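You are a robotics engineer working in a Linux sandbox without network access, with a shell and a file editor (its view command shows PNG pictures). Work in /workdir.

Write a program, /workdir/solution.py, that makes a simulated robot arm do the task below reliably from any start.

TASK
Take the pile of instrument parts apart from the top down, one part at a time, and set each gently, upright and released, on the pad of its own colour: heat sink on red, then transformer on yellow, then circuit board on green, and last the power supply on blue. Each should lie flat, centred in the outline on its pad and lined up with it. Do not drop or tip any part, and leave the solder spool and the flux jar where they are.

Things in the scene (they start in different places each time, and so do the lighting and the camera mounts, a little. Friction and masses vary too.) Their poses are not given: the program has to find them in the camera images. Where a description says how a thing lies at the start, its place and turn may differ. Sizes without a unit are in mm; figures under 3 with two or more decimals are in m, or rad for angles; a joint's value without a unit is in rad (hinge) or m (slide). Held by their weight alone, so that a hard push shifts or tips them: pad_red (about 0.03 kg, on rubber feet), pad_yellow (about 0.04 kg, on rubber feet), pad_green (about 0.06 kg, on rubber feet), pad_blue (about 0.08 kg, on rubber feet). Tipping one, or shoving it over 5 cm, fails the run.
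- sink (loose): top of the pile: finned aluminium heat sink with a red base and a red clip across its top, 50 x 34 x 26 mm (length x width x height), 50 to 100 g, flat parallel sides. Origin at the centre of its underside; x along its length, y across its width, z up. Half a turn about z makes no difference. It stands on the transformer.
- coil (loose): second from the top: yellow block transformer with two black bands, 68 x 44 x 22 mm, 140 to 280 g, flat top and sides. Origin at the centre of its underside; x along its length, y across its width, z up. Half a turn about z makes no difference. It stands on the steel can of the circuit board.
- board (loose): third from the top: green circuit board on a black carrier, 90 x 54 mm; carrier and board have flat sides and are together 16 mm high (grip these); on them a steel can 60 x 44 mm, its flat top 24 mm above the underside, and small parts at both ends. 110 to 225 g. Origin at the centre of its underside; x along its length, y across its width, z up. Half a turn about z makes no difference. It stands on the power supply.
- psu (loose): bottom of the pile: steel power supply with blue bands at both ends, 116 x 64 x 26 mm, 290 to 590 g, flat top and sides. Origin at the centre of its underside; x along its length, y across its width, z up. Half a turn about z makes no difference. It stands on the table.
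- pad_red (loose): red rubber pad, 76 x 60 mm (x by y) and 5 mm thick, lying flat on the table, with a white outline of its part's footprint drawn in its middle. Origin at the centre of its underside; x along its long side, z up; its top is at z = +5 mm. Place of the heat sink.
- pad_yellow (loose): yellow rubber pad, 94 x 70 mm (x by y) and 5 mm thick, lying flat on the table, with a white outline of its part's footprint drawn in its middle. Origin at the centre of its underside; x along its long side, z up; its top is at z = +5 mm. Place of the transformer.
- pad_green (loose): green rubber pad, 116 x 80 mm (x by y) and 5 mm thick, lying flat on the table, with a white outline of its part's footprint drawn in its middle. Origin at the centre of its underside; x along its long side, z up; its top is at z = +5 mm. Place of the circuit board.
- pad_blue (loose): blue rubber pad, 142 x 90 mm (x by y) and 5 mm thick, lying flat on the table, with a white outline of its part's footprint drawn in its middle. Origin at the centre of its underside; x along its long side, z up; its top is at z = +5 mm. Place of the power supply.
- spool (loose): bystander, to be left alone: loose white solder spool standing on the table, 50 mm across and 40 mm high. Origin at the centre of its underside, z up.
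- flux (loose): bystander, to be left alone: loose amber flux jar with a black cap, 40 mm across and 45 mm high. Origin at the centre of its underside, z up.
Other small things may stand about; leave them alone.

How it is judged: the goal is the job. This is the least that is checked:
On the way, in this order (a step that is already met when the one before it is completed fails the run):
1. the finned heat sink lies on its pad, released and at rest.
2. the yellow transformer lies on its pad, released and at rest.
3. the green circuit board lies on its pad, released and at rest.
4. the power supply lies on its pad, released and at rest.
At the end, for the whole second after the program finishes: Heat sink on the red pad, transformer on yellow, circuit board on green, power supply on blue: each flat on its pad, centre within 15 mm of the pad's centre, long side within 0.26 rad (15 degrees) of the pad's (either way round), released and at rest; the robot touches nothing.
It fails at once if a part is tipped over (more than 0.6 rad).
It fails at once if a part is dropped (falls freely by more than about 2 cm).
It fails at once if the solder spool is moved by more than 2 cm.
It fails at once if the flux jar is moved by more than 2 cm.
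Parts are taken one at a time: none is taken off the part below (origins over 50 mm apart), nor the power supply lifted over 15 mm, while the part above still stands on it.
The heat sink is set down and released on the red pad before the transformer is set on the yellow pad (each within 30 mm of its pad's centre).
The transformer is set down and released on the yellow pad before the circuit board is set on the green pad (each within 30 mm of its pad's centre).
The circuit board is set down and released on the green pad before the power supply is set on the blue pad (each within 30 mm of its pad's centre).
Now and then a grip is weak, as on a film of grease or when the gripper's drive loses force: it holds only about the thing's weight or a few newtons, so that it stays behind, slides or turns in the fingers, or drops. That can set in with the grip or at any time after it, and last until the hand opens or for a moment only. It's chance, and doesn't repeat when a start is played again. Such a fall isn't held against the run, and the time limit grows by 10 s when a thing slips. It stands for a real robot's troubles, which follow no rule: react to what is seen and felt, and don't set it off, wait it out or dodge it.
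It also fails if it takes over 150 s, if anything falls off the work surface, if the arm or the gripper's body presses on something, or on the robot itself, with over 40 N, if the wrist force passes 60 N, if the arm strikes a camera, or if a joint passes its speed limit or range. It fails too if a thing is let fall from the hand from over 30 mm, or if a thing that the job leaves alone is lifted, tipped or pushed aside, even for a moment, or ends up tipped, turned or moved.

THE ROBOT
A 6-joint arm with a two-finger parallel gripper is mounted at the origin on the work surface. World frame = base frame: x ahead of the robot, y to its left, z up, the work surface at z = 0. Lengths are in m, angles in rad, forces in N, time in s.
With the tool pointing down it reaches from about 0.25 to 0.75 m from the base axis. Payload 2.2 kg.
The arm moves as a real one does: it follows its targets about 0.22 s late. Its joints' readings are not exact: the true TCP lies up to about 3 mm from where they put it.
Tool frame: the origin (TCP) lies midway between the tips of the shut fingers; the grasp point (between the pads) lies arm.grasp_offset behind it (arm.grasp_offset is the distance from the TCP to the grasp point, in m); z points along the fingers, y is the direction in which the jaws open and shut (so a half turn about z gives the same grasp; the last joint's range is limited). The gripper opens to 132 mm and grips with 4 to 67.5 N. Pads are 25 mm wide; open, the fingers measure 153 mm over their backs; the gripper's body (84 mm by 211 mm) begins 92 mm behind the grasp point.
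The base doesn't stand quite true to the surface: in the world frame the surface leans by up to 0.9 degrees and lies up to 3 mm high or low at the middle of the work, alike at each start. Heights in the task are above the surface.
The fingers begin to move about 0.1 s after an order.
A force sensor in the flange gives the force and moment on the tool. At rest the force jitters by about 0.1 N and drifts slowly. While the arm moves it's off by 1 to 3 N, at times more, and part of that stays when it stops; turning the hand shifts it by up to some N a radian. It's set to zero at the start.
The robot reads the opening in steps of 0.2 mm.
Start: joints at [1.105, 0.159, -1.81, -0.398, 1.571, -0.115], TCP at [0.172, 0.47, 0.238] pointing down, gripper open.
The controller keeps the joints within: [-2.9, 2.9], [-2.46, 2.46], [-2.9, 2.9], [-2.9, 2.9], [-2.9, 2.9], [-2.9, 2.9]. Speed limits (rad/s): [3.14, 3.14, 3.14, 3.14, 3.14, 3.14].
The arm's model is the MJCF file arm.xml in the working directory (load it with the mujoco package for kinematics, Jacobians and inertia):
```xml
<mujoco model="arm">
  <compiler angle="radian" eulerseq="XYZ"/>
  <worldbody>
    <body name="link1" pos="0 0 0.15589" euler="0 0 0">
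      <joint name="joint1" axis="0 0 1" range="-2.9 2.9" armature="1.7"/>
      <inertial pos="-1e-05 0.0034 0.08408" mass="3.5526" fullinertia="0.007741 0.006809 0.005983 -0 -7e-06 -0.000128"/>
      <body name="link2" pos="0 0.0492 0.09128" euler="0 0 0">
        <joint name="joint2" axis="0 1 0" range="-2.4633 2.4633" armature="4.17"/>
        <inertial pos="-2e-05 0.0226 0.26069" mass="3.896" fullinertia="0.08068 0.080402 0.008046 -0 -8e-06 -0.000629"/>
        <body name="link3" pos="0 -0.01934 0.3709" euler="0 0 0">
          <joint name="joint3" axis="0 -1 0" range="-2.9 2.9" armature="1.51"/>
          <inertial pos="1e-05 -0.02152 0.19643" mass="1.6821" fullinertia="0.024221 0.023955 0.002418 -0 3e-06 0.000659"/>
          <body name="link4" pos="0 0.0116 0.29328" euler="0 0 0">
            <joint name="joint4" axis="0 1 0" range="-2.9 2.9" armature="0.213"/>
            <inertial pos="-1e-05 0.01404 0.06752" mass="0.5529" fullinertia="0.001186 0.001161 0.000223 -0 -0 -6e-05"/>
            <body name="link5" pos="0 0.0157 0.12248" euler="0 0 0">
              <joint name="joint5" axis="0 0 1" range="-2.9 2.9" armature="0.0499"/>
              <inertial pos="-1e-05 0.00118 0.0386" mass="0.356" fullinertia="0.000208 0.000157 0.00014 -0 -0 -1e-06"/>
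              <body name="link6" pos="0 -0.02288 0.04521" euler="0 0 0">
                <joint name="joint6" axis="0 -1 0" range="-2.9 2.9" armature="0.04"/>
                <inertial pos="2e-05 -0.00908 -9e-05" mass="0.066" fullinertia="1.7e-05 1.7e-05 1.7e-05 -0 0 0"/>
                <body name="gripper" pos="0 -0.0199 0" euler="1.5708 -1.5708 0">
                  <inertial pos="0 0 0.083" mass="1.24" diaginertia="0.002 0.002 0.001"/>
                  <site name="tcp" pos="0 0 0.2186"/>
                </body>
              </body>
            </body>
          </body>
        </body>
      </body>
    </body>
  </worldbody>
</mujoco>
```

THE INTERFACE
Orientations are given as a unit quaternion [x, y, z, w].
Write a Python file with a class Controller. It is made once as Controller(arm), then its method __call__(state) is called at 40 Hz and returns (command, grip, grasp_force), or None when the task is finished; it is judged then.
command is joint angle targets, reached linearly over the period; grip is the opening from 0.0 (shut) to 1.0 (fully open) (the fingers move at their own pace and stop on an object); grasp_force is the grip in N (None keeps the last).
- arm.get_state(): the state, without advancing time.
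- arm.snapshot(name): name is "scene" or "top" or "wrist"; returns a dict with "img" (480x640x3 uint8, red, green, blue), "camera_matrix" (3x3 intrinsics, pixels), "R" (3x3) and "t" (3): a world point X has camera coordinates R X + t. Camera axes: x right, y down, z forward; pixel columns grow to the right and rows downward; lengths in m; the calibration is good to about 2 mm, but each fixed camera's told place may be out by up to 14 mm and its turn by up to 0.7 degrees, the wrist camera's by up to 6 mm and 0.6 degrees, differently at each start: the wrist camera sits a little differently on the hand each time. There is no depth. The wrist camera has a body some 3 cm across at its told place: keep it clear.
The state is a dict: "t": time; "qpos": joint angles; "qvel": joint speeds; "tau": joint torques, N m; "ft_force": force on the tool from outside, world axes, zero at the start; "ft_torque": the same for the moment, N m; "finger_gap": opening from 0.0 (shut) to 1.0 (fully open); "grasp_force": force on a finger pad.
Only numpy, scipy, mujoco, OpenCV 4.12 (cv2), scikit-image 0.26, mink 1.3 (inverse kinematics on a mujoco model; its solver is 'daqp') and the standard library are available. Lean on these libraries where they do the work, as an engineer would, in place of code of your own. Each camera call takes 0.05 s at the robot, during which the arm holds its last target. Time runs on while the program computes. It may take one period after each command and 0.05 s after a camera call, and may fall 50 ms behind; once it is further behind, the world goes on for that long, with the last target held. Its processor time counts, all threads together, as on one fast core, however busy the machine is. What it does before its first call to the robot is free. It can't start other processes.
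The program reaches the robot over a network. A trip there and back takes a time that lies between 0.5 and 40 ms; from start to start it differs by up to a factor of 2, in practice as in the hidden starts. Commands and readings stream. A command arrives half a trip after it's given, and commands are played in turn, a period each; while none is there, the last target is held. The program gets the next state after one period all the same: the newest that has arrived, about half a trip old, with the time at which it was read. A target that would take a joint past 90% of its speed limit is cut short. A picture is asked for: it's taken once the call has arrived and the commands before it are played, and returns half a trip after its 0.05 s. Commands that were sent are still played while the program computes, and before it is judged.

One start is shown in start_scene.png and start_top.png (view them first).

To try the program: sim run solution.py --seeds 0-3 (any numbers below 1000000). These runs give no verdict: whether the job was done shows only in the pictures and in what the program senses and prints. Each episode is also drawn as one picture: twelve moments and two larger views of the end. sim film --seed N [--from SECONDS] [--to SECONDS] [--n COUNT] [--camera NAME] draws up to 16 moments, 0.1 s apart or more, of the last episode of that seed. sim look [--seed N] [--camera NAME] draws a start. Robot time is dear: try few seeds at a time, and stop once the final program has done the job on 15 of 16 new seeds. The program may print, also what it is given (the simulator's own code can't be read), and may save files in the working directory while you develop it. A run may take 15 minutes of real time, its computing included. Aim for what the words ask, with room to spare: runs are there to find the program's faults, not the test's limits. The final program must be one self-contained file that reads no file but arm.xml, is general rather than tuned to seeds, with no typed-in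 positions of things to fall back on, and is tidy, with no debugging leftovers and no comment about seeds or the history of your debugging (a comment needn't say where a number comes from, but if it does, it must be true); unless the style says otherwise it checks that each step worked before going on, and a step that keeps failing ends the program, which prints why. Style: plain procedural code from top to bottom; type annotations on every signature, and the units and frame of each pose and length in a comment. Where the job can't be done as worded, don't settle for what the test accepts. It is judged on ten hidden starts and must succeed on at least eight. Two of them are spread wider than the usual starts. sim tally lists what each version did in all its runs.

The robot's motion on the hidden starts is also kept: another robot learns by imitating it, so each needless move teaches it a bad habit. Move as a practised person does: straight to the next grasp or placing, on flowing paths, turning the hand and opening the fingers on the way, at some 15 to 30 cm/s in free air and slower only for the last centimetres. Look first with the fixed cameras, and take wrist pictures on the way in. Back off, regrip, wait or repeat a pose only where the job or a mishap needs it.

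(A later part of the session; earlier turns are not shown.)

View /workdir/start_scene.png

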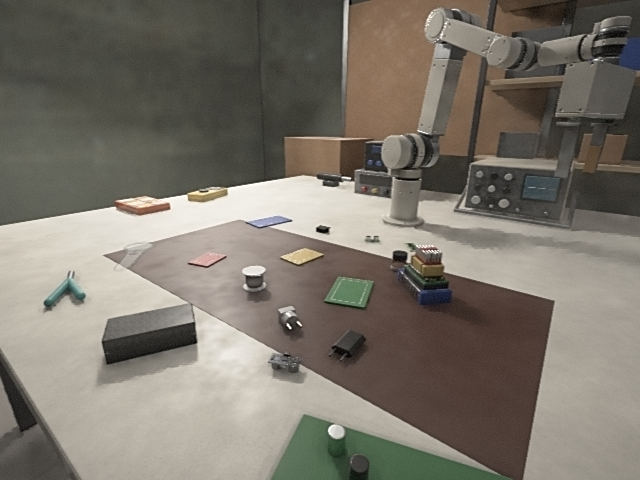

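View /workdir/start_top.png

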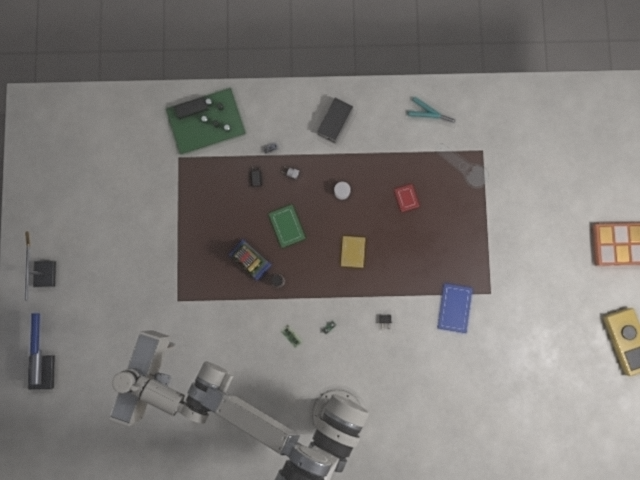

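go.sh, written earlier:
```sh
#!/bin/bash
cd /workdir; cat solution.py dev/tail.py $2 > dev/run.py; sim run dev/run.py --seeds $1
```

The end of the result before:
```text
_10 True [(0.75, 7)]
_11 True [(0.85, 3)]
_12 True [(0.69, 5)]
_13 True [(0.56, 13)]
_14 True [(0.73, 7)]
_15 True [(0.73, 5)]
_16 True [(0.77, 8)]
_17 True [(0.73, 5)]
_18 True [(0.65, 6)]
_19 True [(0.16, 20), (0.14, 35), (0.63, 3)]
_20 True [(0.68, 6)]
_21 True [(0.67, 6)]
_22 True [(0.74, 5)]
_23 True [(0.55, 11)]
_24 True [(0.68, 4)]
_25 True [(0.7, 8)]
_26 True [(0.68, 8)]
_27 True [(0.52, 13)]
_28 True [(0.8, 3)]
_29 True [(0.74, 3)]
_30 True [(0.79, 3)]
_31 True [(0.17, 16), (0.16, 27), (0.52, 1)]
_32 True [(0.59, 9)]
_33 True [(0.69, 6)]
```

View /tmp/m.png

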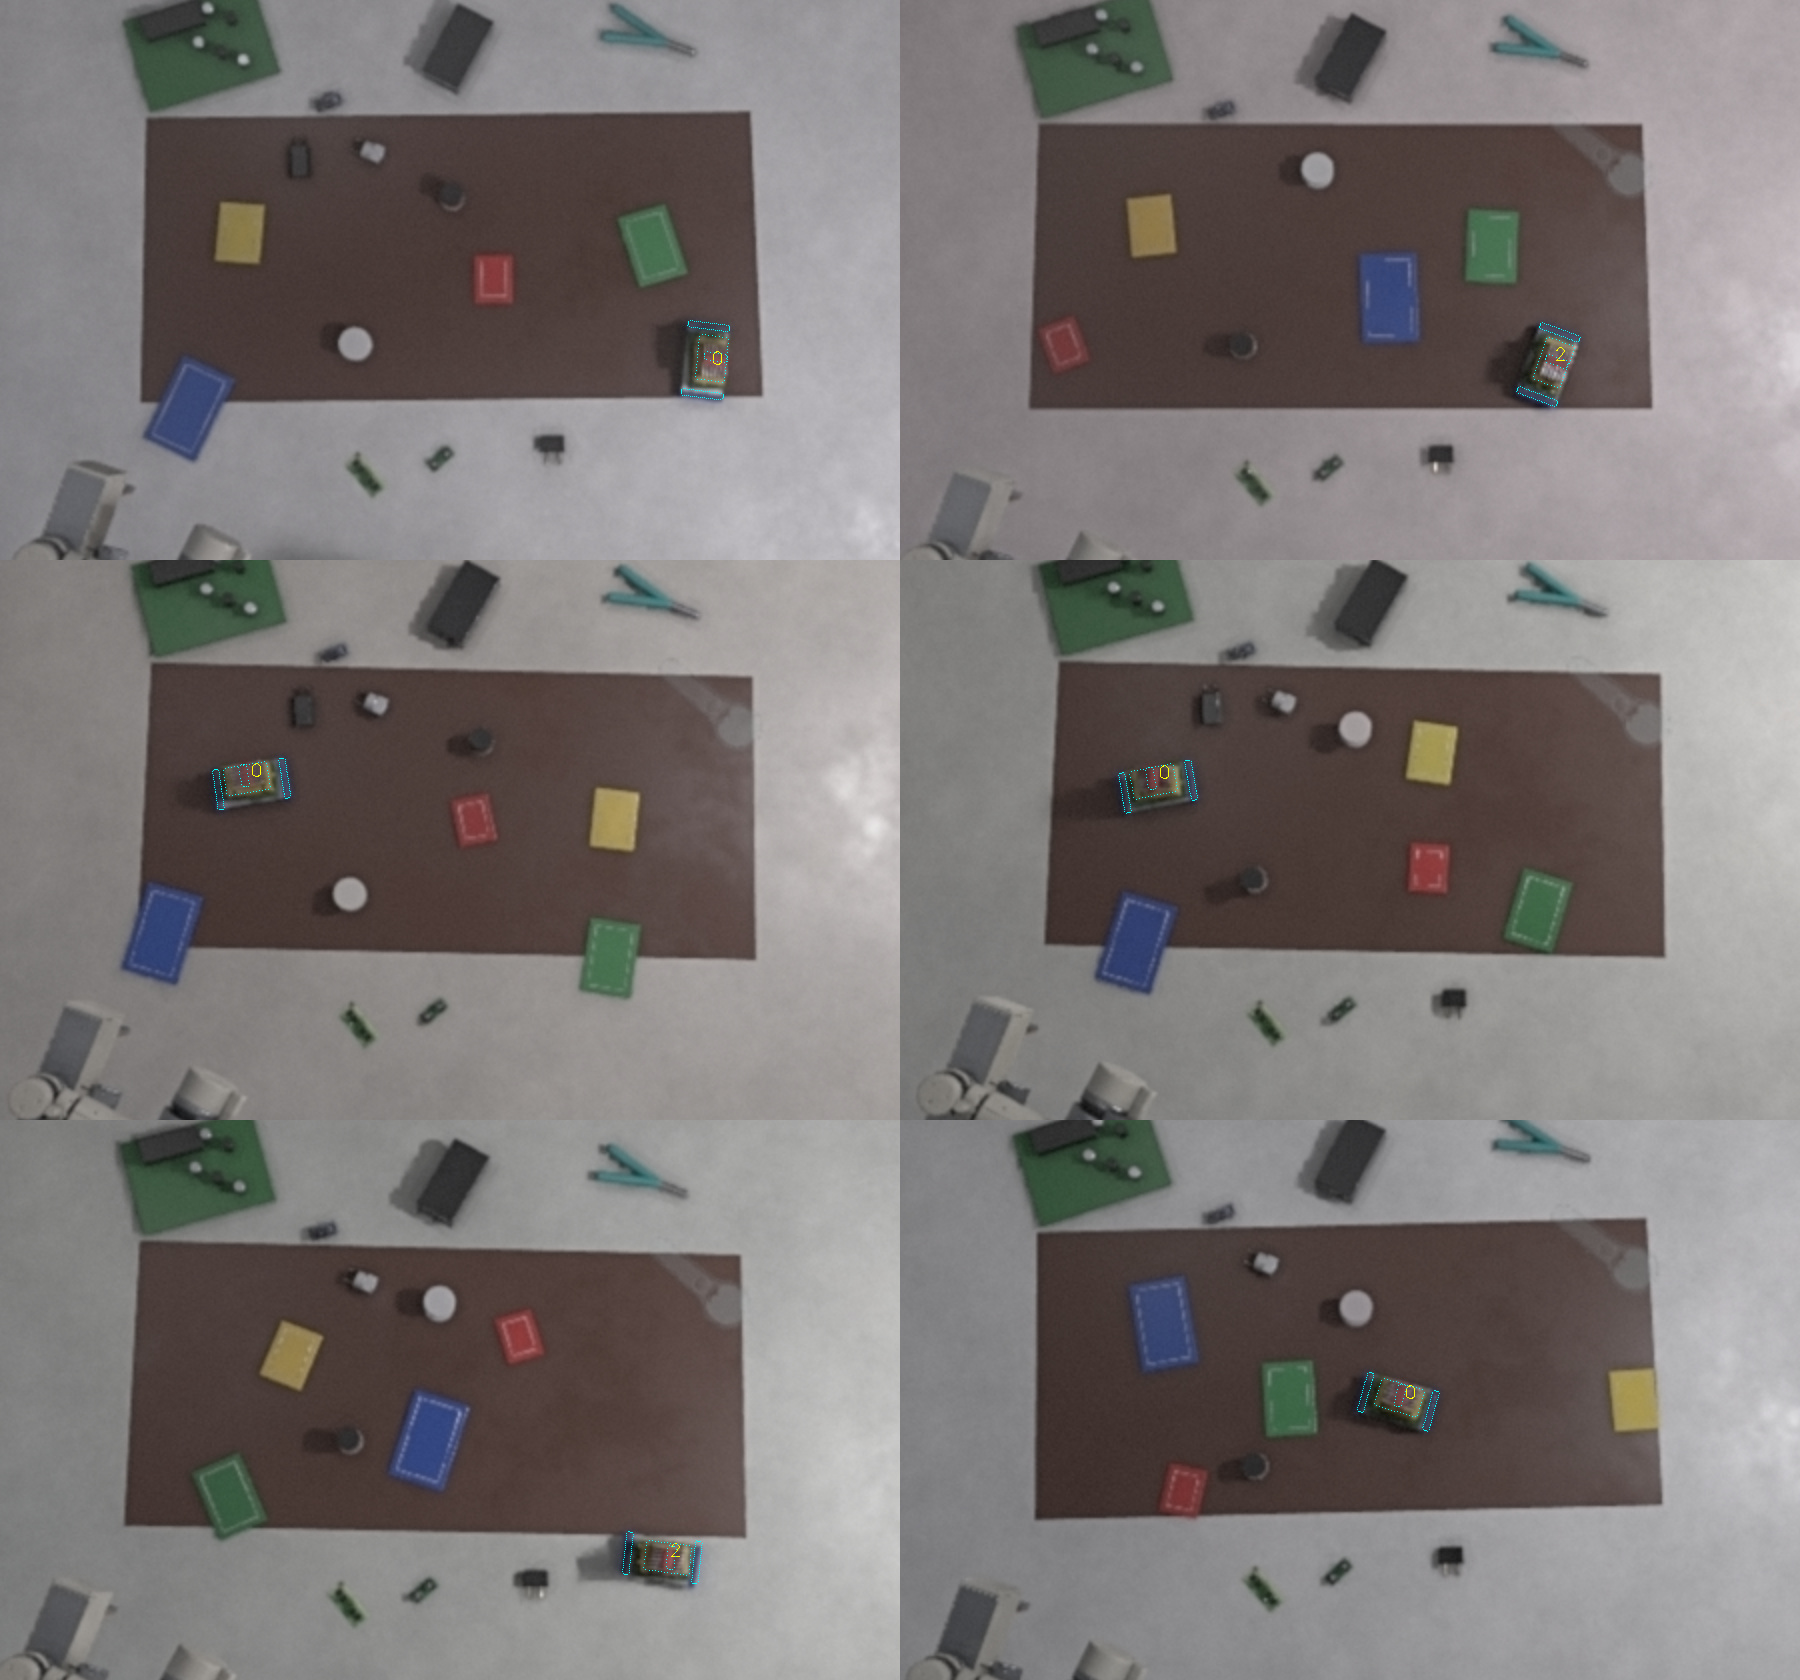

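```bash
cd /workdir; python - <<'E'
s=open('solution.py').read()
a=s.index("        pile = locate(view, PILE_EDGES, make_pose((*spot");b=s.index("# -------",a)
s=s[:a]+'''        sightings.append(locate(view, PILE_EDGES, make_pose((*spot[:2], 0)),
                                (0.03, 0.03, 0, 0, 0, np.pi / 2)))
        if sightings[-1].support > 0.55:
            break
    best = max(sightings, key=lambda sighting: sighting.support)
    return best if best.support > 0.3 else None


'''+s[b:]
s=s.replace("    for _ in range(6):","    sightings = []\n    for _ in range(6):").replace("REACH = 0.85 ","REACH = 0.80 ")
open('solution.py','w').write(s)
E
OMP_NUM_THREADS=1 python dev/t_top2.py | tr '\n' ' '; time dev/go.sh 1-3
cat > dev/sm.py <<'E'
import sys,pickle; sys.path.insert(0,'.')
from solution import *
np.set_printoptions(precision=1,suppress=True,linewidth=200)
U=np.array([1000,1000,1000,57.3,57.3])
for tag in sys.argv[1:]:
    d=pickle.load(open(f'dev/data/run_{tag}.pkl','rb')); print('==',tag); rows=[]
    for f in d['fits']:
        if d['pics'][f['pic']]['name']!='wrist': continue
        rel=place_of(np.linalg.inv(f['guess'])@f['pose'])
        rows.append((f['t'],f"p{f['pic']:<2d} {f['name']:6s} sup {f['support']:.2f} at {(place_of(f['pose'])*U)[:4]} rel {rel*U} dbt {f['doubt'][:3]*1000} cpu {f['cpu']*1000:.0f}"))
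    for e in d['ev']:
        L=[l['ft_force'][2] for l in d['log'] if e[1]-.1<l['t']<e[1]+.4]; b=np.median([l['ft_force'][2] for l in d['log'] if e[1]-1<l['t']<e[1]])
        rows.append((e[1],f"    {e[0]} {place_of(e[2])*U} felt {e[3]:.1f} peak {max(L)-b:.1f}"))
    for t,r in sorted(rows,key=lambda r:r[0]): print(f'{t:5.1f}',r)
E
python dev/sm.py 1bcba6 87c277 327e2e
```

```text
_10 True [(0.75, 7)] _11 True [(0.85, 3)] _12 True [(0.69, 5)] _13 True [(0.56, 13)] _14 True [(0.73, 7)] _15 True [(0.73, 5)] _16 True [(0.77, 8)] _17 True [(0.73, 5)] _18 True [(0.65, 6)] _19 True [(0.63, 3)] _20 True [(0.68, 6)] _21 True [(0.67, 6)] _22 True [(0.74, 5)] _23 True [(0.55, 11), (0.56, 46)] _24 True [(0.68, 4)] _25 True [(0.7, 8)] _26 True [(0.68, 8)] _27 True [(0.52, 13), (0.53, 41), (0.19, 26), (0.53, 39), (0.53, 28), (0.52, 26)] _28 True [(0.8, 3)] _29 True [(0.74, 3)] _30 True [(0.79, 3)] _31 True [(0.52, 1), (0.18, 31), (0.15, 35), (0.51, 35), (0.52, 34), (0.51, 36)] _32 True [(0.59, 9)] _33 True [(0.69, 6)] seed 1: ran (27.32 s, 0.22 s of it while the program computed)
  peaks (forces smoothed over 0.04 s; joint_speed as a share of its limit): {'wrist_N': 8.22, 'joint_speed': 0.46}
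  printed:
    6.7 s, heat sink: on its pad
    12.8 s, transformer: on its pad
    18.9 s, circuit board: on its pad
    25.0 s, power supply: on its pad
    tag 1bcba6
seed 2: ran (33.37 s, 0.35 s of it while the program computed)
  peaks (forces smoothed over 0.04 s; joint_speed as a share of its limit): {'wrist_N': 6.17, 'joint_speed': 0.36}
  printed:
    6.8 s, heat sink: on its pad
    14.6 s, transformer: on its pad
    19.2 s, circuit board: it slipped out of the fingers
    24.3 s, circuit board: on its pad
    31.0 s, power supply: on its pad
    tag 87c277
seed 3: ran (29.31 s, 0.23 s of it while the program computed)
  peaks (forces smoothed over 0.04 s; joint_speed as a share of its limit): {'wrist_N': 7.25, 'joint_speed': 0.49}
  printed:
    7.4 s, heat sink: on its pad
    13.2 s, transformer: on its pad
    20.5 s, circuit board: on its pad
    27.0 s, power supply: on its pad
    tag 327e2e
seed 1 drawn, picture: /workdir/pics/film_11_1.png
seed 2 drawn, picture: /workdir/pics/film_11_2.png
seed 3 drawn, picture: /workdir/pics/film_11_3.png
3 run
== 1bcba6
  2.9 p2  pile   sup 0.54 at [557.3 -60.    0.  -56.3] rel [28.  -1.8  0.  -1.2 -0. ] dbt [0.1 0.2 0.1] cpu 92
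  2.9 p2  sink   sup 0.97 at [557.8 -59.2  71.1 -45.1] rel [-0.4  0.8 -0.9 11.2 -0. ] dbt [0.1 0.1 1. ] cpu 8
  4.9 p3  sink   sup 0.85 at [ 560.7 -181.2   98.8  -28.3] rel [-1.  -0.1 -2.1  0.   0.4] dbt [0.9 0.1 1.3] cpu 8
  4.9 p3  padr   sup 1.00 at [ 565.1 -305.4    0.3  -12.7] rel [-0.2 -3.   0.3 -0.3  0. ] dbt [0.2 0.3 0.9] cpu 12
  6.6     stay [ 565.2 -305.9   11.7  -12.7   -0.1] felt 3.3 peak 4.8
  6.7 p4  sink   sup 0.95 at [ 565.5 -306.2    5.8  -12.4] rel [ 0.4 -0.3  0.2  0.3  0. ] dbt [0.4 0.1 0.9] cpu 12
  8.3 p5  coil   sup 0.75 at [557.4 -59.9  50.  -48.4] rel [-0.   0.1 -0.   7.8  0. ] dbt [0.8 0.3 1.5] cpu 8
 11.1 p6  coil   sup 0.80 at [527.1 287.5  80.7 -14.3] rel [-0.2 -0.  -0.4  0.  -0. ] dbt [0.4 0.1 0.7] cpu 8
 11.1 p6  pady   sup 1.00 at [519.4 403.7   1.3  -3. ] rel [ 1.7 -2.6  1.3 -0.3  0. ] dbt [0.2 0.6 1.1] cpu 8
 12.7     stay [519.7 403.7  11.5  -3.   -0. ] felt 3.2 peak 4.0
 12.8 p7  coil   sup 0.62 at [519.6 402.7   6.1  -2.9] rel [ 0.  -1.  -0.4  0.1 -0. ] dbt [0.3 0.2 0.7] cpu 8
 15.1 p8  board  sup 1.00 at [556.2 -60.7  25.5 -53.7] rel [ 0.  -1.3 -0.5  2.6  0. ] dbt [0.1 0.1 0.5] cpu 8
 17.4 p9  board  sup 0.94 at [ 431.  -201.3   69.3  -18.8] rel [-0.5 -0.  -1.   0.   0.4] dbt [0.4 0.1 0.6] cpu 10
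 17.4 p9  padg   sup 1.00 at [ 352.3 -292.3   -0.5    1.8] rel [ 0.8  0.6 -0.5 -1.7  0. ] dbt [0.5 0.5 1.5] cpu 12
 18.8     stay [ 352.6 -292.6   10.     1.8   -0. ] felt 4.7 peak 9.8
 18.9 p10 board  sup 0.55 at [ 352.7 -293.6    5.1    2. ] rel [ 0.  -1.  -0.9  0.2  0. ] dbt [0.2 0.2 0.6] cpu 16
 20.5 p11 psu    sup 0.97 at [557.8 -60.    0.6 -56.4] rel [ 0.3  0.4  0.6 -0.1  0. ] dbt [0.2 0.2 0.6] cpu 12
 23.1 p12 psu    sup 0.88 at [534.1  98.3  67.4 -26.8] rel [-0.2 -0.  -4.   0.  -1.6] dbt [0.6 0.1 0.6] cpu 12
 23.1 p12 padb   sup 1.00 at [517.9 216.    0.3  -5.2] rel [ 0.3  0.7  0.3 -0.4  0. ] dbt [0.2 0.7 1. ] cpu 24
 24.9     stay [518.8 216.3  14.1  -5.2   1.5] felt 3.1 peak 5.3
 25.0 p13 psu    sup 0.94 at [518.  216.4   3.4  -4.9] rel [-0.4  0.1 -0.8  0.3  0. ] dbt [0.1 0.1 0.5] cpu 12
== 87c277
  2.4 p2  pile   sup 0.68 at [543.5 407.4  -0.  -61.4] rel [  1.3 -12.5  -0.    0.2   0. ] dbt [0.1 0.2 0.1] cpu 119
  2.4 p2  sink   sup 0.95 at [545.6 408.5  72.3 -58.6] rel [0.1 2.3 0.3 2.8 0. ] dbt [0.2 0.1 1.1] cpu 8
  5.1 p3  sink   sup 0.76 at [487.6  98.6  96.8 -27.9] rel [-1.6  0.  -1.3 -0.   0.9] dbt [1.1 0.1 1.4] cpu 12
  5.1 p3  padr   sup 1.00 at [465.1 -14.2   0.3 -17. ] rel [-4.3  0.1  0.3 -0.2 -0. ] dbt [0.3 0.3 0.9] cpu 13
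  6.6     stay [465.4 -14.7  12.6 -17.   -0.1] felt 3.1 peak 7.2
  6.8 p4  sink   sup 0.78 at [464.8 -14.4   5.7 -17.2] rel [-0.6  0.1 -0.8 -0.2  0. ] dbt [0.4 0.1 0.9] cpu 16
  9.0 p5  coil   sup 0.86 at [545.6 407.4  50.3 -63.7] rel [ 1.   1.9  0.3 -2.3 -0. ] dbt [0.8 0.3 1.4] cpu 8
 12.7 p6  coil   sup 0.79 at [ 486.3 -163.5   77.9   -5.1] rel [-0.3 -0.  -1.1  0.  -0.6] dbt [0.4 0.1 0.7] cpu 9
 12.7 p6  pady   sup 0.96 at [ 477.2 -284.8    2.4    5.9] rel [ 2.4  2.9  2.4 -0.7 -0. ] dbt [0.3 0.3 0.7] cpu 12
 14.4     stay [ 477.3 -284.9   11.5    5.9   -0. ] felt 3.9 peak 5.9
 14.6 p7  coil   sup 0.68 at [ 477.1 -286.     5.6    6.6] rel [-0.2 -1.  -0.9  0.7 -0. ] dbt [0.3 0.3 0.7] cpu 12
 17.6 p8  board  sup 0.93 at [545.1 406.5  26.1 -58. ] rel [ 1.6  1.   0.1  3.4 -0. ] dbt [0.7 0.3 1.4] cpu 12
 20.2 p9  board  sup 0.99 at [535.8 401.   26.8 -58. ] rel [ -5.7  -3.3   0.8 -58.    0.2] dbt [0.4 0.2 1. ] cpu 172
 20.2 p9  board  sup 0.43 at [531.9 402.2   1.8 -57.7] rel [ -9.7  -2.2  -0.2 -57.7  -0.1] dbt [0.6 0.4 2.2] cpu 160
 20.4 p10 board  sup 1.00 at [535.9 400.7  26.9 -58. ] rel [ 0.2 -0.1  0.1  0.   0. ] dbt [0.2 0.1 0.8] cpu 20
 22.8 p11 board  sup 0.83 at [570.8 252.8  71.7 -35.1] rel [-0.5  0.  -1.6  0.  -0.2] dbt [0.4 0.1 0.6] cpu 8
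 22.8 p11 padg   sup 1.00 at [598.  129.9   1.  -18.8] rel [-1.2 -1.6  1.  -0.4  0. ] dbt [0.2 0.2 0.6] cpu 12
 24.2     stay [598.5 130.1  11.1 -18.8  -0.1] felt 4.1 peak 6.1
 24.3 p12 board  sup 0.66 at [598.1 130.4   5.1 -18.9] rel [-0.5  0.2 -2.  -0.1  0. ] dbt [0.2 0.1 0.5] cpu 16
 25.9 p13 psu    sup 0.66 at [542.5 409.4   0.  -63. ] rel [-2.2  0.1  0.  -1.6 -0. ] dbt [0.6 0.3 1.5] cpu 12
 29.2 p14 psu    sup 0.67 at [608.3  29.6  73.9 -32.5] rel [ 1.7 -0.  -2.3 -0.  -1.3] dbt [0.7 0.1 0.9] cpu 12
 29.2 p14 padb   sup 1.00 at [627.2 -91.3   1.9 -23.8] rel [-0.4  0.4  1.9 -0.3  0. ] dbt [0.3 0.2 0.6] cpu 24
 30.9     stay [627.5 -91.4  12.3 -23.8  -0. ] felt 3.0 peak 4.7
 31.0 p15 psu    sup 0.74 at [628.7 -91.8   5.3 -24. ] rel [ 1.3  0.1 -1.  -0.2  0. ] dbt [0.1 0.1 0.6] cpu 8
== 327e2e
  2.3 p2  pile   sup 0.57 at [554.8 224.   -0.  -64.4] rel [-7.6  5.7 -0.  -1.3  0. ] dbt [0.3 0.2 0.1] cpu 84
  2.3 p2  sink   sup 0.45 at [552.9 226.5  72.1 -56.8] rel [-3.  -0.6  0.1  7.6 -0. ] dbt [1.  0.3 1.4] cpu 12
  2.8 p3  sink   sup 0.92 at [553.5 227.1  72.4 -56.2] rel [-3.3  0.2  0.4  8.2 -0. ] dbt [0.3 0.1 1. ] cpu 12
  5.8 p4  sink   sup 0.56 at [388.2 332.5  95.8  23. ] rel [-3.9 -0.1 -1.2  0.   9.3] dbt [2.2 0.1 1.6] cpu 12
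  5.8 p4  padr   sup 1.00 at [345.9 373.9   1.8 -10.8] rel [ 0.5  6.6  1.8 -3.1  0. ] dbt [0.6 0.2 1.4] cpu 8
  7.2     stay [348.7 374.   16.4 -10.8  -9.3] felt 3.5 peak 5.6
  7.4 p5  sink   sup 0.87 at [349.2 373.7   6.4 -10.4] rel [ 3.2 -0.1 -2.2  0.3 -0. ] dbt [0.2 0.1 0.8] cpu 17
  9.0 p6  coil   sup 0.95 at [554.8 227.1  50.  -61. ] rel [-2.8  1.4  0.   3.4 -0. ] dbt [0.1 0.2 0.7] cpu 12
 12.0 p7  coil   sup 0.81 at [ 583.1 -186.4   77.5    5.3] rel [ 0.1 -0.  -0.3  0.  -0.5] dbt [0.4 0.1 0.7] cpu 8
 12.0 p7  pady   sup 1.00 at [ 593.2 -296.6    0.4   23.2] rel [ 3.1  6.1  0.4 -0.4  0. ] dbt [0.3 0.2 0.6] cpu 8
 13.1     stay [ 594.5 -297.4   15.    23.2   -0.1] felt 7.6 peak 8.8
 13.2 p8  coil   sup 0.64 at [ 595.8 -299.     6.8   23.6] rel [ 0.5 -1.9 -3.3  0.4 -0. ] dbt [0.3 0.2 0.7] cpu 12
 15.7 p9  board  sup 0.91 at [554.7 225.9  26.3 -63.2] rel [-1.8  0.7  0.3  1.2 -0. ] dbt [0.7 0.4 1.4] cpu 16
 18.9 p10 board  sup 0.88 at [ 433.8 -170.    70.7  -12.1] rel [-1.6 -0.1 -1.1 -0.   0.5] dbt [0.4 0.1 0.6] cpu 10
 18.9 p10 padg   sup 1.00 at [ 404.1 -285.9    1.1    0.6] rel [ 1.8  0.6  1.1 -0.8  0. ] dbt [0.2 0.2 0.5] cpu 8
 20.4     stay [ 404.5 -286.    10.7    0.6   -0.1] felt 4.9 peak 8.1
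 20.5 p11 board  sup 0.62 at [ 404.  -286.8    6.7    0.5] rel [-0.5 -0.8 -0.  -0.1  0. ] dbt [0.2 0.1 0.6] cpu 12
 23.0 p12 psu    sup 0.70 at [556.2 225.1   0.2 -64.6] rel [-0.4  1.7  0.2 -0.2 -0. ] dbt [0.4 0.2 1. ] cpu 12
 25.6 p13 psu    sup 0.75 at [555.2  57.8  66.4 -36.4] rel [ 0.7 -0.1 -2.7 -0.  -2.5] dbt [0.7 0.1 0.8] cpu 16
 25.6 p13 padb   sup 1.00 at [556.7 -65.4  -0.4 -17.9] rel [-1.2  0.  -0.4 -0.1  0. ] dbt [0.2 0.2 0.4] cpu 16
 26.8     stay [557.1 -64.7  12.5 -17.9  -0.1] felt 3.4 peak 6.1
 27.0 p14 psu    sup 0.63 at [558.7 -66.    5.8 -17.8] rel [ 1.9 -0.8 -0.7  0.1  0. ] dbt [0.1 0.1 0.6] cpu 20

real	1m15.104s
user	0m0.036s
sys	0m0.008s
```

```bash
cd /workdir; python dev/an.py 327e2e >/dev/null; python dev/lg.py 327e2e 12.6 13.4 2; echo; python dev/lg.py 87c277 18.2 19.7 2
```

View /tmp/m.png

View /workdir/pics/film_11_2.png

```text
12.600 [ 593.2 -296.5   43.1   23.2] [ 589.4 -289.4   63.    22.1] open 0 gap 43.8 gf 14.0 [ 0.1 -2.3 -1.5] [-10.6   2.5  -1.1]
12.650 [ 593.2 -296.6   35.5   23.2] [ 589.8 -292.2   56.1   22.5] open 0 gap 43.8 gf 14.0 [ 0.5 -2.7 -1.3] [-11.3   0.5  -0.8]
12.700 [ 593.2 -296.6   28.6   23.2] [ 590.5 -293.9   48.6   22.8] open 0 gap 43.8 gf 14.0 [ 0.9 -0.7 -2.4] [-9.6 -3.2 -1.5]
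12.750 [ 593.2 -296.6   22.8   23.2] [ 591.1 -294.9   41.2   22.9] open 0 gap 43.8 gf 14.0 [ 1.  -2.5 -2.7] [-6.   0.3 -1.1]
12.800 [ 593.2 -296.6   18.3   23.2] [ 591.8 -295.6   34.5   23.1] open 0 gap 43.8 gf 14.0 [ 0.5 -2.  -2.5] [-5.5  0.8 -1.2]
12.850 [ 593.2 -296.6   15.2   23.2] [ 592.6 -296.2   28.7   23.1] open 0 gap 43.8 gf 14.0 [ 0.4 -2.1 -3.5] [-5.  -1.5 -1.6]
12.900 [ 593.2 -296.6   13.4   23.2] [ 593.2 -296.6   23.7   23.2] open 0 gap 43.8 gf 14.0 [ 1.6 -1.  -3.2] [-4.2 -1.5 -1.3]
12.950 [ 593.2 -296.6   12.4   23.2] [ 593.6 -296.8   19.9   23.2] open 0 gap 43.8 gf 14.0 [ 1.7 -1.  -3. ] [-4.5 -0.6 -1. ]
13.000 [ 593.2 -296.6   12.    23.2] [ 593.9 -297.1   17.2   23.2] open 0 gap 43.8 gf 14.0 [ 0.4 -1.3 -3. ] [-4.1  0.1 -0.9]
13.050 [ 593.2 -296.6   11.8   23.2] [ 594.1 -297.2   15.5   23.2] open 0 gap 43.8 gf 14.0 [ 0.8 -1.5 -2.4] [-4.6  0.2 -1.3]
13.100 [ 594.5 -297.4   15.    23.2] [ 594.5 -297.4   15.    23.2] open 58 gap 43.8 gf 14.0 [-0.5 -0.8  5.7] [23.7 45.1 -1.8]
13.150 [ 594.5 -297.4   15.    23.2] [ 595.  -297.7   15.1   23.2] open 58 gap 43.8 gf 14.0 [-0.9 -0.8  4.6] [20.4 56.1 -0.4]
13.200 [ 594.5 -297.4   15.    23.2] [ 595.  -297.8   15.    23.2] open 58 gap 43.8 gf 14.0 [-1.5 -0.4  6.9] [32.2 63.4 -0.9]
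13.250 [ 594.5 -297.4   15.    23.2] [ 594.8 -297.6   14.7   23.2] open 58 gap 47.0 gf 0.0 [-0.7 -1.3 -2. ] [ 0.7 10.4 -1.3]
13.375 [ 594.5 -297.4   15.5   23.2] [ 594.7 -297.5   14.6   23.2] open 58 gap 57.1 gf 0.0 [ 1.2 -1.8  0.5] [-3.5 -0.8 -1.6]

18.208 [545.1 406.5  36.6 -58. ] [545.2 402.5  51.8 -58.2] open 68 gap 68.0 gf 0.0 [-3.3 -0.7 -0.7] [-1.9 -1.2 -1.9]
18.258 [545.1 406.5  33.3 -58. ] [545.4 403.8  45.9 -58.2] open 68 gap 68.0 gf 0.0 [-3.   0.3  0.4] [-2.5 -3.5 -2.9]
18.308 [545.1 406.5  31.3 -58. ] [545.8 404.8  41.  -58.1] open 68 gap 68.0 gf 0.0 [-3.3  0.6  0.1] [-3.  -3.1 -3.7]
18.358 [545.1 406.5  30.4 -58. ] [546.1 405.6  37.3 -58.1] open 68 gap 68.0 gf 0.0 [-3.9 -0.3  0.1] [-2.8 -2.9 -2.4]
18.408 [545.1 406.5  30.1 -58. ] [546.3 406.2  34.7 -58. ] open 68 gap 68.0 gf 0.0 [-3.8  0.2 -0.3] [-2.3 -3.3 -3.3]
18.458 [545.1 406.5  30.1 -58. ] [546.5 406.7  33.3 -58. ] open 68 gap 68.0 gf 0.0 [-3.7  0.1 -0. ] [-2.7 -2.3 -3.1]
18.508 [545.1 406.5  30.1 -58. ] [546.7 407.   32.6 -58. ] open 68 gap 68.0 gf 0.0 [-3.6  0.4 -0.6] [-2.3 -4.4 -3.6]
18.558 [545.1 406.5  30.1 -58. ] [546.5 407.1  32.2 -58. ] open 68 gap 68.0 gf 0.0 [-4.   0.1 -0.2] [-2.6 -2.4 -2.5]
18.608 [545.1 406.5  30.1 -58. ] [546.2 407.   31.7 -58. ] open 0 gap 68.0 gf 0.0 [-4.3 -0.2 -0.1] [-3.4 -2.4 -2.4]
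18.658 [545.1 406.5  30.1 -58. ] [545.9 407.   31.4 -58. ] open 0 gap 68.0 gf 0.0 [-4.  -0.2  0.2] [-2.1 -2.  -2.5]
18.708 [545.1 406.5  30.1 -58. ] [545.8 406.9  31.2 -58. ] open 0 gap 67.6 gf 0.0 [-3.8  0.1  0.3] [-3.5 -2.3 -2.5]
18.758 [545.1 406.5  30.1 -58. ] [545.6 406.8  31.  -58. ] open 0 gap 60.2 gf 0.0 [-4.3  0.2  0.2] [-3.  -3.2 -3. ]
18.808 [545.1 406.5  30.1 -58. ] [545.5 406.8  30.8 -58. ] open 0 gap 53.8 gf 14.0 [-4.5 -0.8  0.8] [-11.    9.5  -4. ]
18.858 [545.1 406.5  30.5 -58. ] [545.6 406.8  30.8 -58. ] open 0 gap 53.8 gf 14.0 [-4.2 -0.2  1.8] [-14.5  11.6  -2.1]
18.908 [545.1 406.5  32.1 -58. ] [545.6 406.8  30.8 -58. ] open 0 gap 53.8 gf 14.0 [-4.  -0.4  1.6] [-11.1   5.4  -2.3]
18.958 [545.1 406.5  35.2 -58. ] [545.6 406.8  30.8 -58. ] open 0 gap 53.8 gf 14.0 [-3.9 -0.   1.9] [-11.7   5.6  -2.6]
19.008 [545.1 406.4  40.1 -58. ] [545.5 406.8  30.8 -58. ] open 0 gap 53.8 gf 9.1 [-3.6  0.1  0.3] [-0.7 -7.7 -2.9]
19.058 [545.2 405.9  46.5 -57.9] [545.  406.5  30.7 -58. ] open 0 gap 53.8 gf 7.4 [-3.6  0.4 -0.4] [  4.6 -15.7  -2.8]
19.108 [545.5 404.5  54.1 -57.7] [543.5 405.5  31.8 -58. ] open 0 gap 53.8 gf 7.2 [-3.  -0.2 -1.6] [-0.1 -7.1 -2.9]
19.158 [546.  401.9  61.5 -57.3] [542.2 404.7  35.8 -58. ] open 0 gap 53.8 gf 7.2 [-4.3  0.5 -1.4] [-1.  -6.8 -4. ]
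19.208 [546.8 398.   68.  -56.8] [541.6 404.3  42.4 -57.7] open 68 gap 47.5 gf 0.0 [-3.8  0.4 -0.9] [-0.3 -5.8 -3.2]
19.258 [547.5 394.3  73.6 -56.2] [541.4 404.1  50.6 -57.2] open 68 gap 38.2 gf 0.0 [-3.8  0.9  0.6] [ 20.  -14.1  -2.9]
19.308 [548.1 391.7  77.8 -55.9] [542.4 402.8  59.2 -56.7] open 68 gap 14.2 gf 0.0 [-4.3 -0.2  0. ] [ 1.1  2.9 -1.9]
19.358 [548.4 390.2  80.  -55.6] [544.1 400.5  67.3 -56.2] open 68 gap 13.1 gf 0.0 [-4.4  0.2 -0.5] [-1.7 -0.7 -3. ]
19.408 [548.4 389.8  80.6 -55.6] [546.  397.9  73.9 -55.9] open 68 gap 23.4 gf 0.0 [-4.3 -0.1 -0.5] [-4.8 -4.6 -3.1]
19.458 [548.4 389.8  80.6 -55.6] [547.6 395.6  78.3 -55.7] open 68 gap 36.2 gf 0.0 [-3.6 -0.4  0.3] [-6.7 -4.3 -2.6]
19.508 [548.4 389.8  80.6 -55.6] [548.5 393.9  80.7 -55.7] open 68 gap 49.7 gf 0.0 [-3.8 -0.8  0.3] [-6.8 -3.6 -3.2]
19.558 [548.4 389.8  80.8 -55.6] [549.  392.8  81.5 -55.6] open 68 gap 61.2 gf 0.0 [-4.  -0.2 -0.3] [-4.9 -4.  -3.6]
19.608 [548.4 389.8  81.7 -55.6] [549.2 392.   81.6 -55.6] open 68 gap 65.7 gf 0.0 [-4.2 -0.5 -0.1] [-4.5 -3.6 -3.7]
19.658 [548.4 389.8  83.9 -55.6] [549.2 391.4  81.5 -55.6] open 68 gap 67.2 gf 0.0 [-3.7 -0.1 -0.3] [-3.6 -3.4 -3.7]
```

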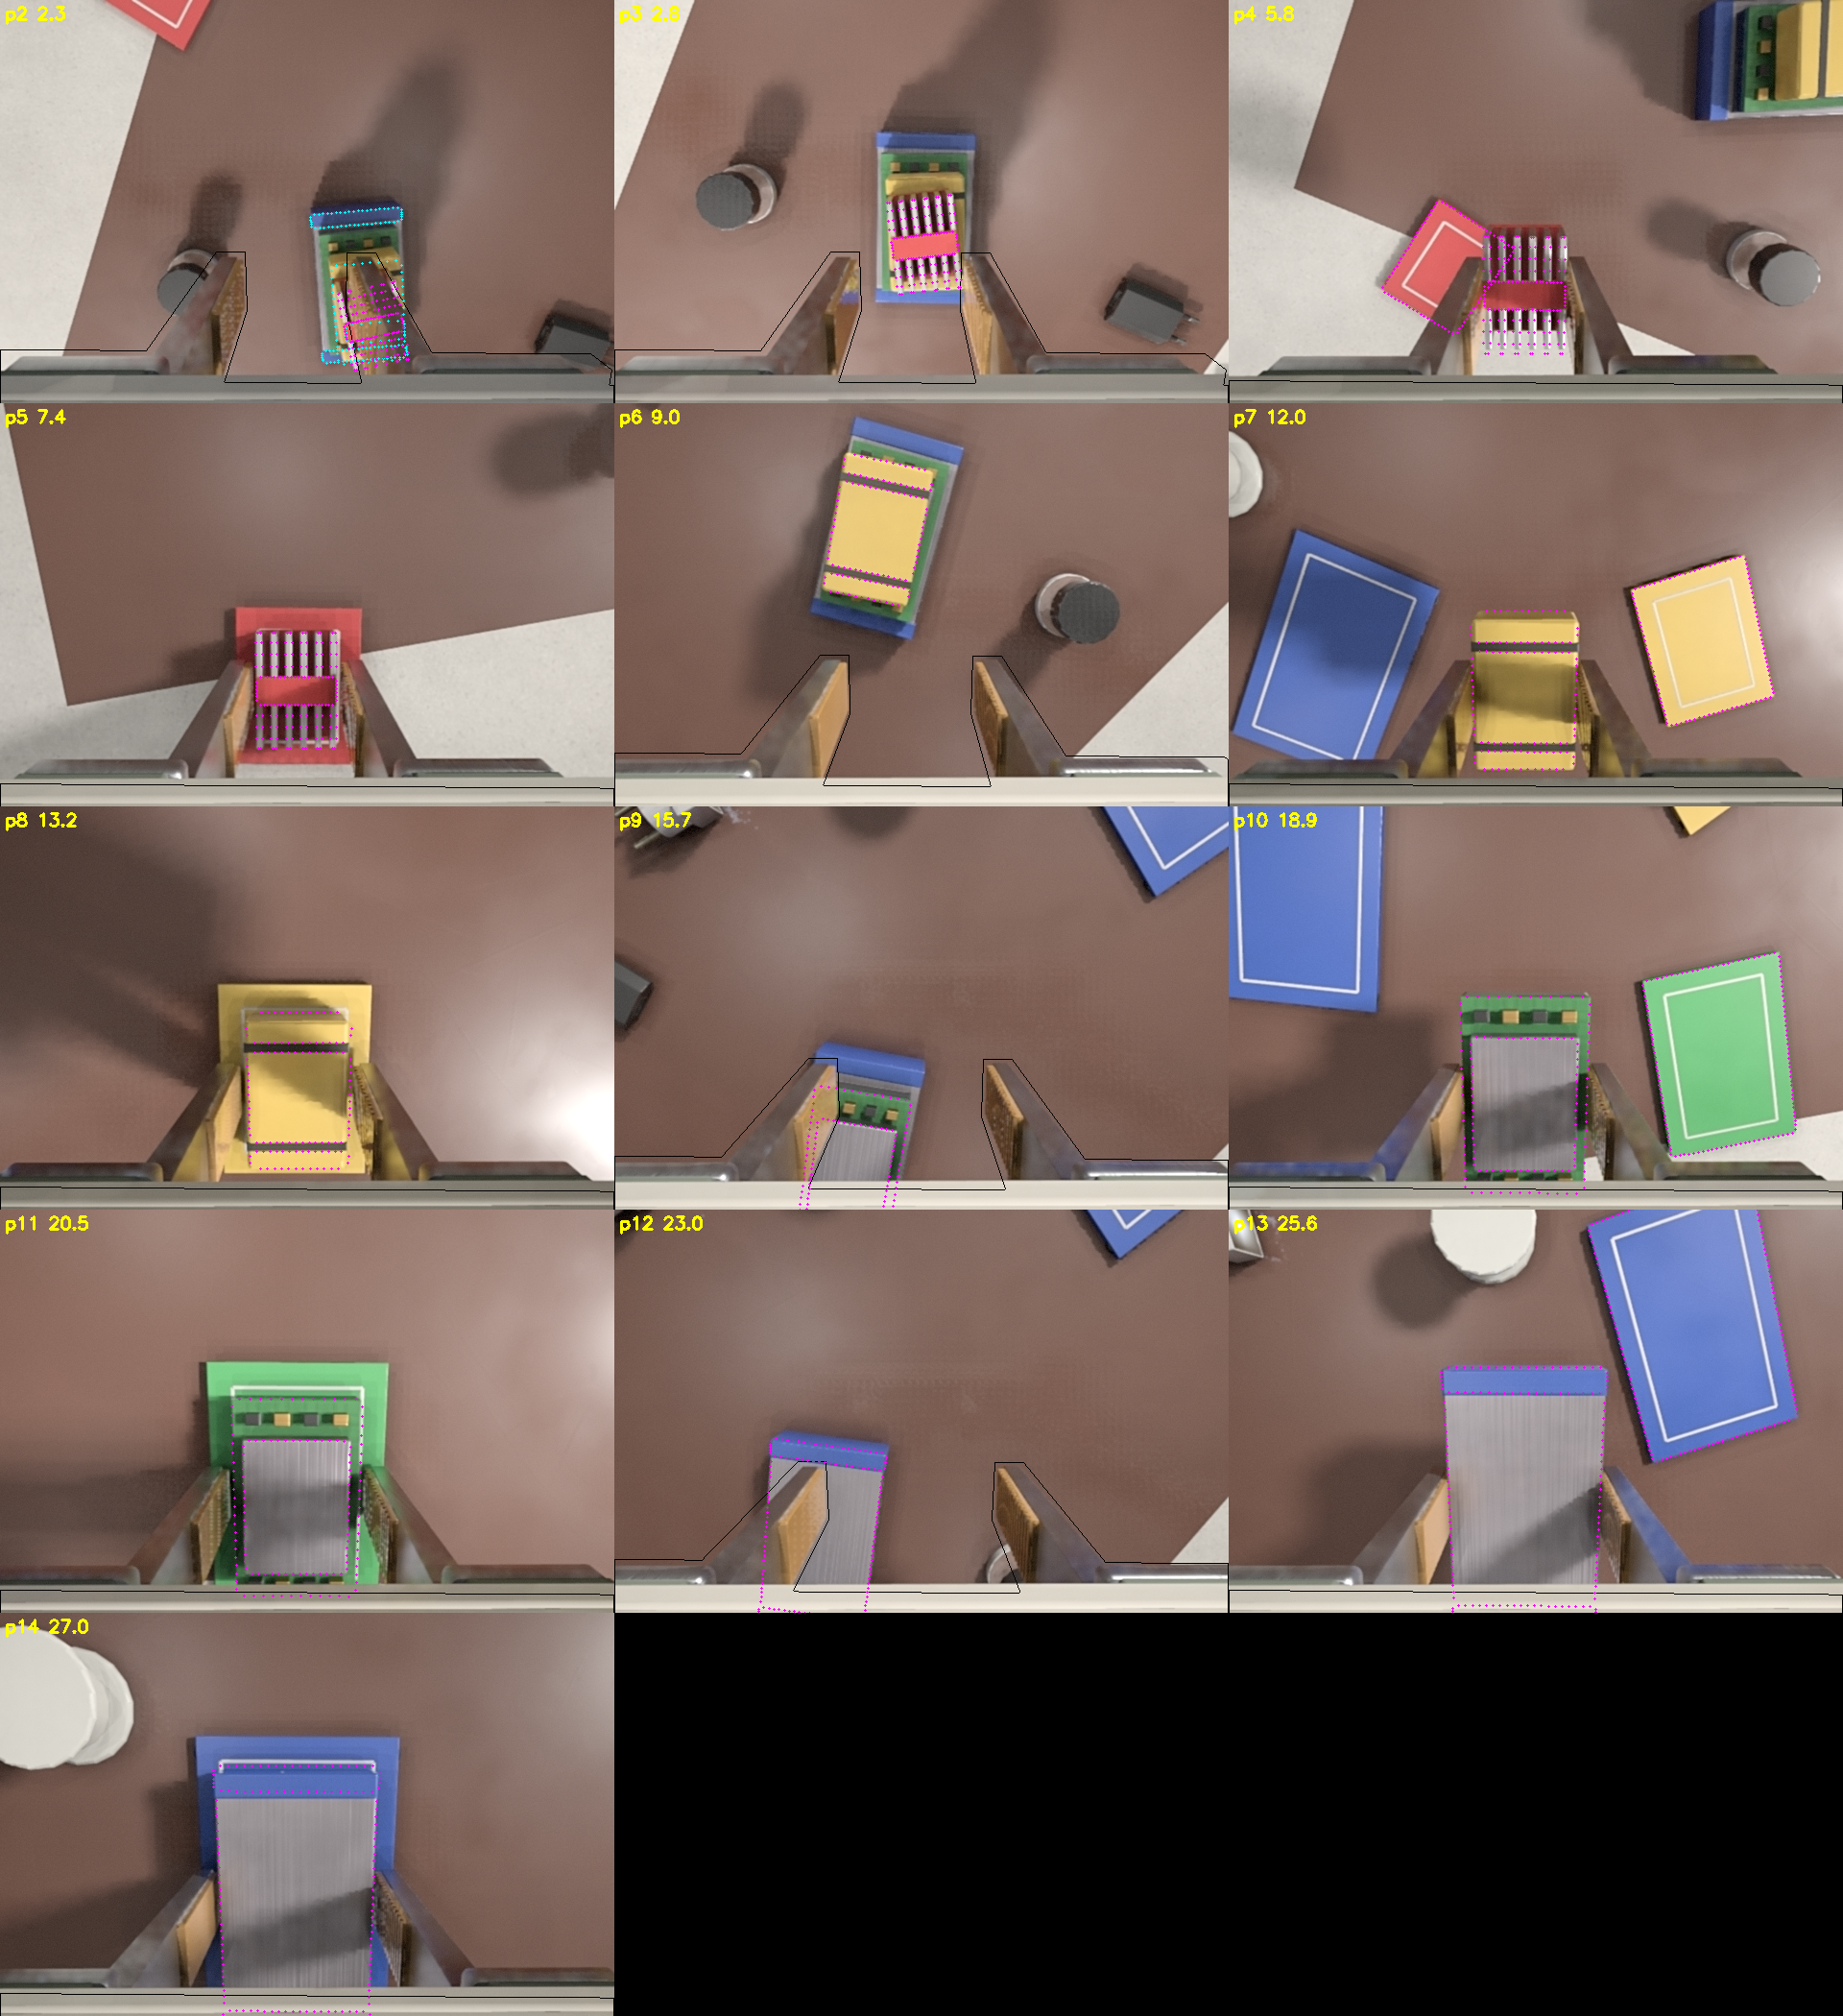

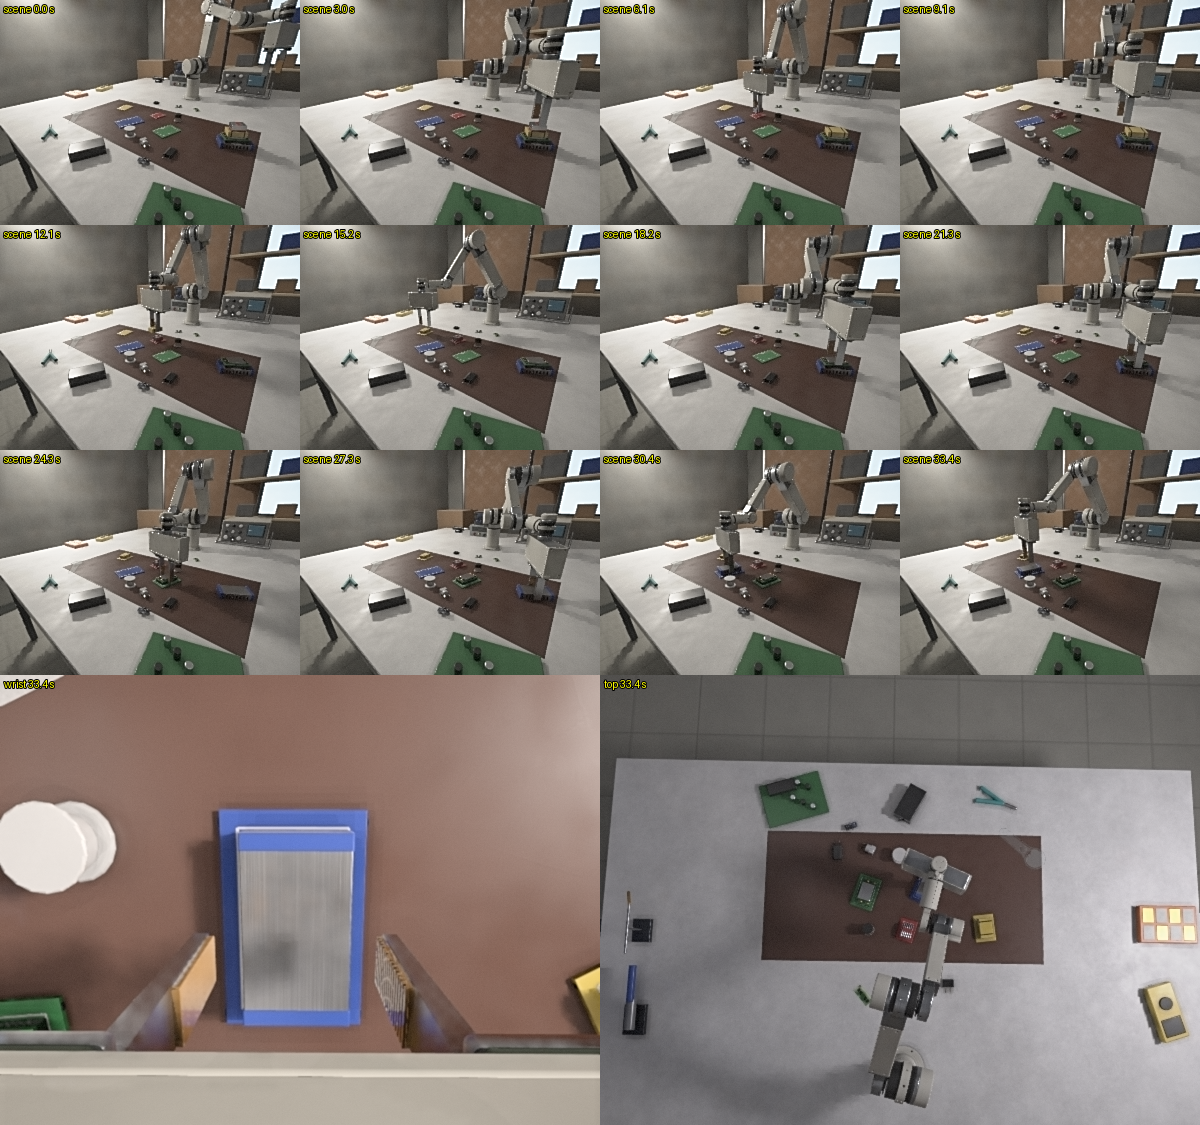

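```bash
cd /workdir; cat > dev/ed.py <<'E'
class Ed:
    def __init__(s): s.s=open('/workdir/solution.py').read()
    def rep(s,a,b):
        assert a in s.s,a
        s.s=s.s.replace(a,b)
    def between(s,a,b,new):
        i=s.s.index(a); j=s.s.index(b,i); s.s=s.s[:i]+new+s.s[j:]
    def save(s): open('/workdir/solution.py','w').write(s.s)
E
python - <<'E'
import sys; sys.path.insert(0,'dev'); from ed import Ed
e=Ed()
e.between("def look_in_hand","# ----------",'''def look_in_hand(view: View, hand: np.ndarray, part: Part, in_hand: np.ndarray) -> np.ndarray:
    """A held part's pose in the hand frame: as gripped, slid, or also turned, if that fits better."""
    slid, turned = (locate(view, part.edges, hand @ in_hand, (0.008, 0, 0.02, 0, pitch, 0))
                    for pitch in (0, 0.45))
    seen = turned if turned.support > slid.support + 0.12 else slid
    now = np.linalg.inv(hand) @ seen.pose
    moved = seen is turned or np.linalg.norm((now - in_hand)[:3, 3]) > 0.003
    return now if moved and seen.support > 0.5 else in_hand


''')
e.rep("(0.009, 0.15, 0.11)","(0.012, 0.15, 0.11)")
e.rep("robot.held.size[1] - 0.005","robot.held.size[1] - 0.013")
e.rep("    top_pads: list[np.ndarray]  # the pads as the top camera put them\n","    top_pads: list[np.ndarray]  # the pads as the top camera put them\n    surface: float = 0.0        # the surface's z (m) as it appeared under the last part gripped\n")
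e.rep("pose_of((*pad[:2], pad[2] + PAD_TOP, yaw, 0))","pose_of((*pad[:2], scene.surface + PAD_TOP, yaw, 0))")
e.rep('''    x, _, z = (np.linalg.inv(pose_of(goal)) @ scene.parts[index])[:3, 3]
''','''    scene.surface = min((scene.parts[index][2, 3] - seat for seat in (0, PAD_TOP, part.level)), key=abs)
    x, _, z = (np.linalg.inv(hand_pose(robot)) @ scene.parts[index])[:3, 3]
''')
e.rep('''    yield from run_until(robot, arrival - 0.45)
''','''    yield from run_until(robot, arrival - 0.45)
    while robot.clock < arrival - 0.1 and behind_fingers(robot, scene.parts[index]):
        yield from tick(robot)
''')
e.rep("def survey(",'''def behind_fingers(robot: Robot, pose: np.ndarray) -> bool:
    """Whether the gripper hides much of a thing at a pose (table frame) from the wrist camera."""
    x, y = (np.linalg.inv(hand_pose(robot)) @ pose)[:2, 3]
    return x < 0.015 and np.hypot(x, y) > 0.035


def survey(''')
e.rep("np.hypot(x, y) < 0.005","np.hypot(x, y) < 0.007"); e.rep("< 0.08\n","< 0.1\n")
e.save()
E
cat > dev/inj_mu.py <<'E'
_put=put_down
def put_down(robot,scene,index,in_hand):
    yield from run_until(robot,robot.clock+0.3)
    f0=robot.state['ft_force'][2]; z0=hand_pose(robot)[2,3]; robot.grip=8.0; out=[]
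    add_stroke(robot,[0,0,-0.0035,0,0],robot.clock+.2,1.0,0.1)
    for i in range(60):
        yield from tick(robot); out.append((round(float(robot.state['ft_force'][2]-f0),1),round(float(hand_pose(robot)[2,3]-z0)*1000,1)))
        if out[-1][0]>30: break
    print(PARTS[index].name,robot.state['grasp_force'],out[::5]); stay(robot); robot.grip=PARTS[index].grip
    in_hand=make_pose((0,0,z0-hand_pose(robot)[2,3]))@in_hand
    yield from _put(robot,scene,index,in_hand)
E
dev/go.sh 4 dev/inj_mu.py
```

```text
seed 4: ran (46.59 s, 0.4 s of it while the program computed)
  peaks (forces smoothed over 0.04 s; joint_speed as a share of its limit): {'wrist_N': 19.47, 'joint_speed': 0.27}
  printed:
    heat sink 1.6365640237927437 [(0.4, -0.1), (0.3, -0.5), (0.4, -0.5), (0.9, -0.5), (0.7, -0.9), (0.5, -1.8), (0.5, -2.1), (0.6, -2.4), (0.2, -2.7), (0.3, -3.1), (0.5, -3.6), (0.5, -3.8)]
    5.2 s, heat sink: it slipped out of the fingers
    heat sink 8.045208379626274 [(0.1, 0.0), (0.5, -0.0), (5.4, -0.0), (5.5, -0.0), (6.7, -0.0), (8.7, -0.1), (9.9, -0.1), (10.6, -0.1), (12.2, -0.2), (13.2, -0.2), (13.4, -0.3), (14.4, -0.4)]
    13.3 s, heat sink: on its pad
    transformer 8.043619617819786 [(-0.4, -0.0), (0.3, -0.0), (4.9, -0.0), (4.7, -0.0), (7.0, -0.1), (9.1, -0.1), (10.0, -0.1), (11.4, -0.2), (13.3, -0.3), (13.6, -0.3), (14.0, -0.6), (14.4, -0.8)]
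    22.7 s, transformer: on its pad
    circuit board 8.000250644981861 [(-0.0, -0.0), (0.9, -0.0), (-4.7, -0.2), (-4.1, -1.2), (-4.2, -1.7), (-4.1, -2.1), (-4.2, -2.4), (-4.2, -2.8), (-4.0, -3.2), (-3.9, -3.6), (-4.1, -4.0), (-4.4, -4.3)]
    28.2 s, circuit board: it slipped out of the fingers
    circuit board 8.036157544702291 [(-0.8, -0.0), (0.2, -0.0), (-0.1, -0.0), (0.3, -0.0), (3.2, -0.0), (5.6, -0.1), (6.8, -0.1), (7.3, -0.2), (8.7, -0.3), (9.7, -0.5), (10.7, -0.7), (11.4, -0.8)]
    35.4 s, circuit board: on its pad
    power supply 8.033672645688057 [(-1.9, -0.0), (-2.0, -0.0), (2.5, -0.0), (3.2, -0.1), (5.1, -0.1), (6.4, -0.2), (8.1, -0.2), (9.6, -0.3), (9.7, -0.4), (9.7, -0.8), (9.5, -1.1), (9.4, -1.4)]
    44.3 s, power supply: on its pad
    tag df5db2
seed 4 drawn, picture: /workdir/pics/film_12_4.png
1 run
```

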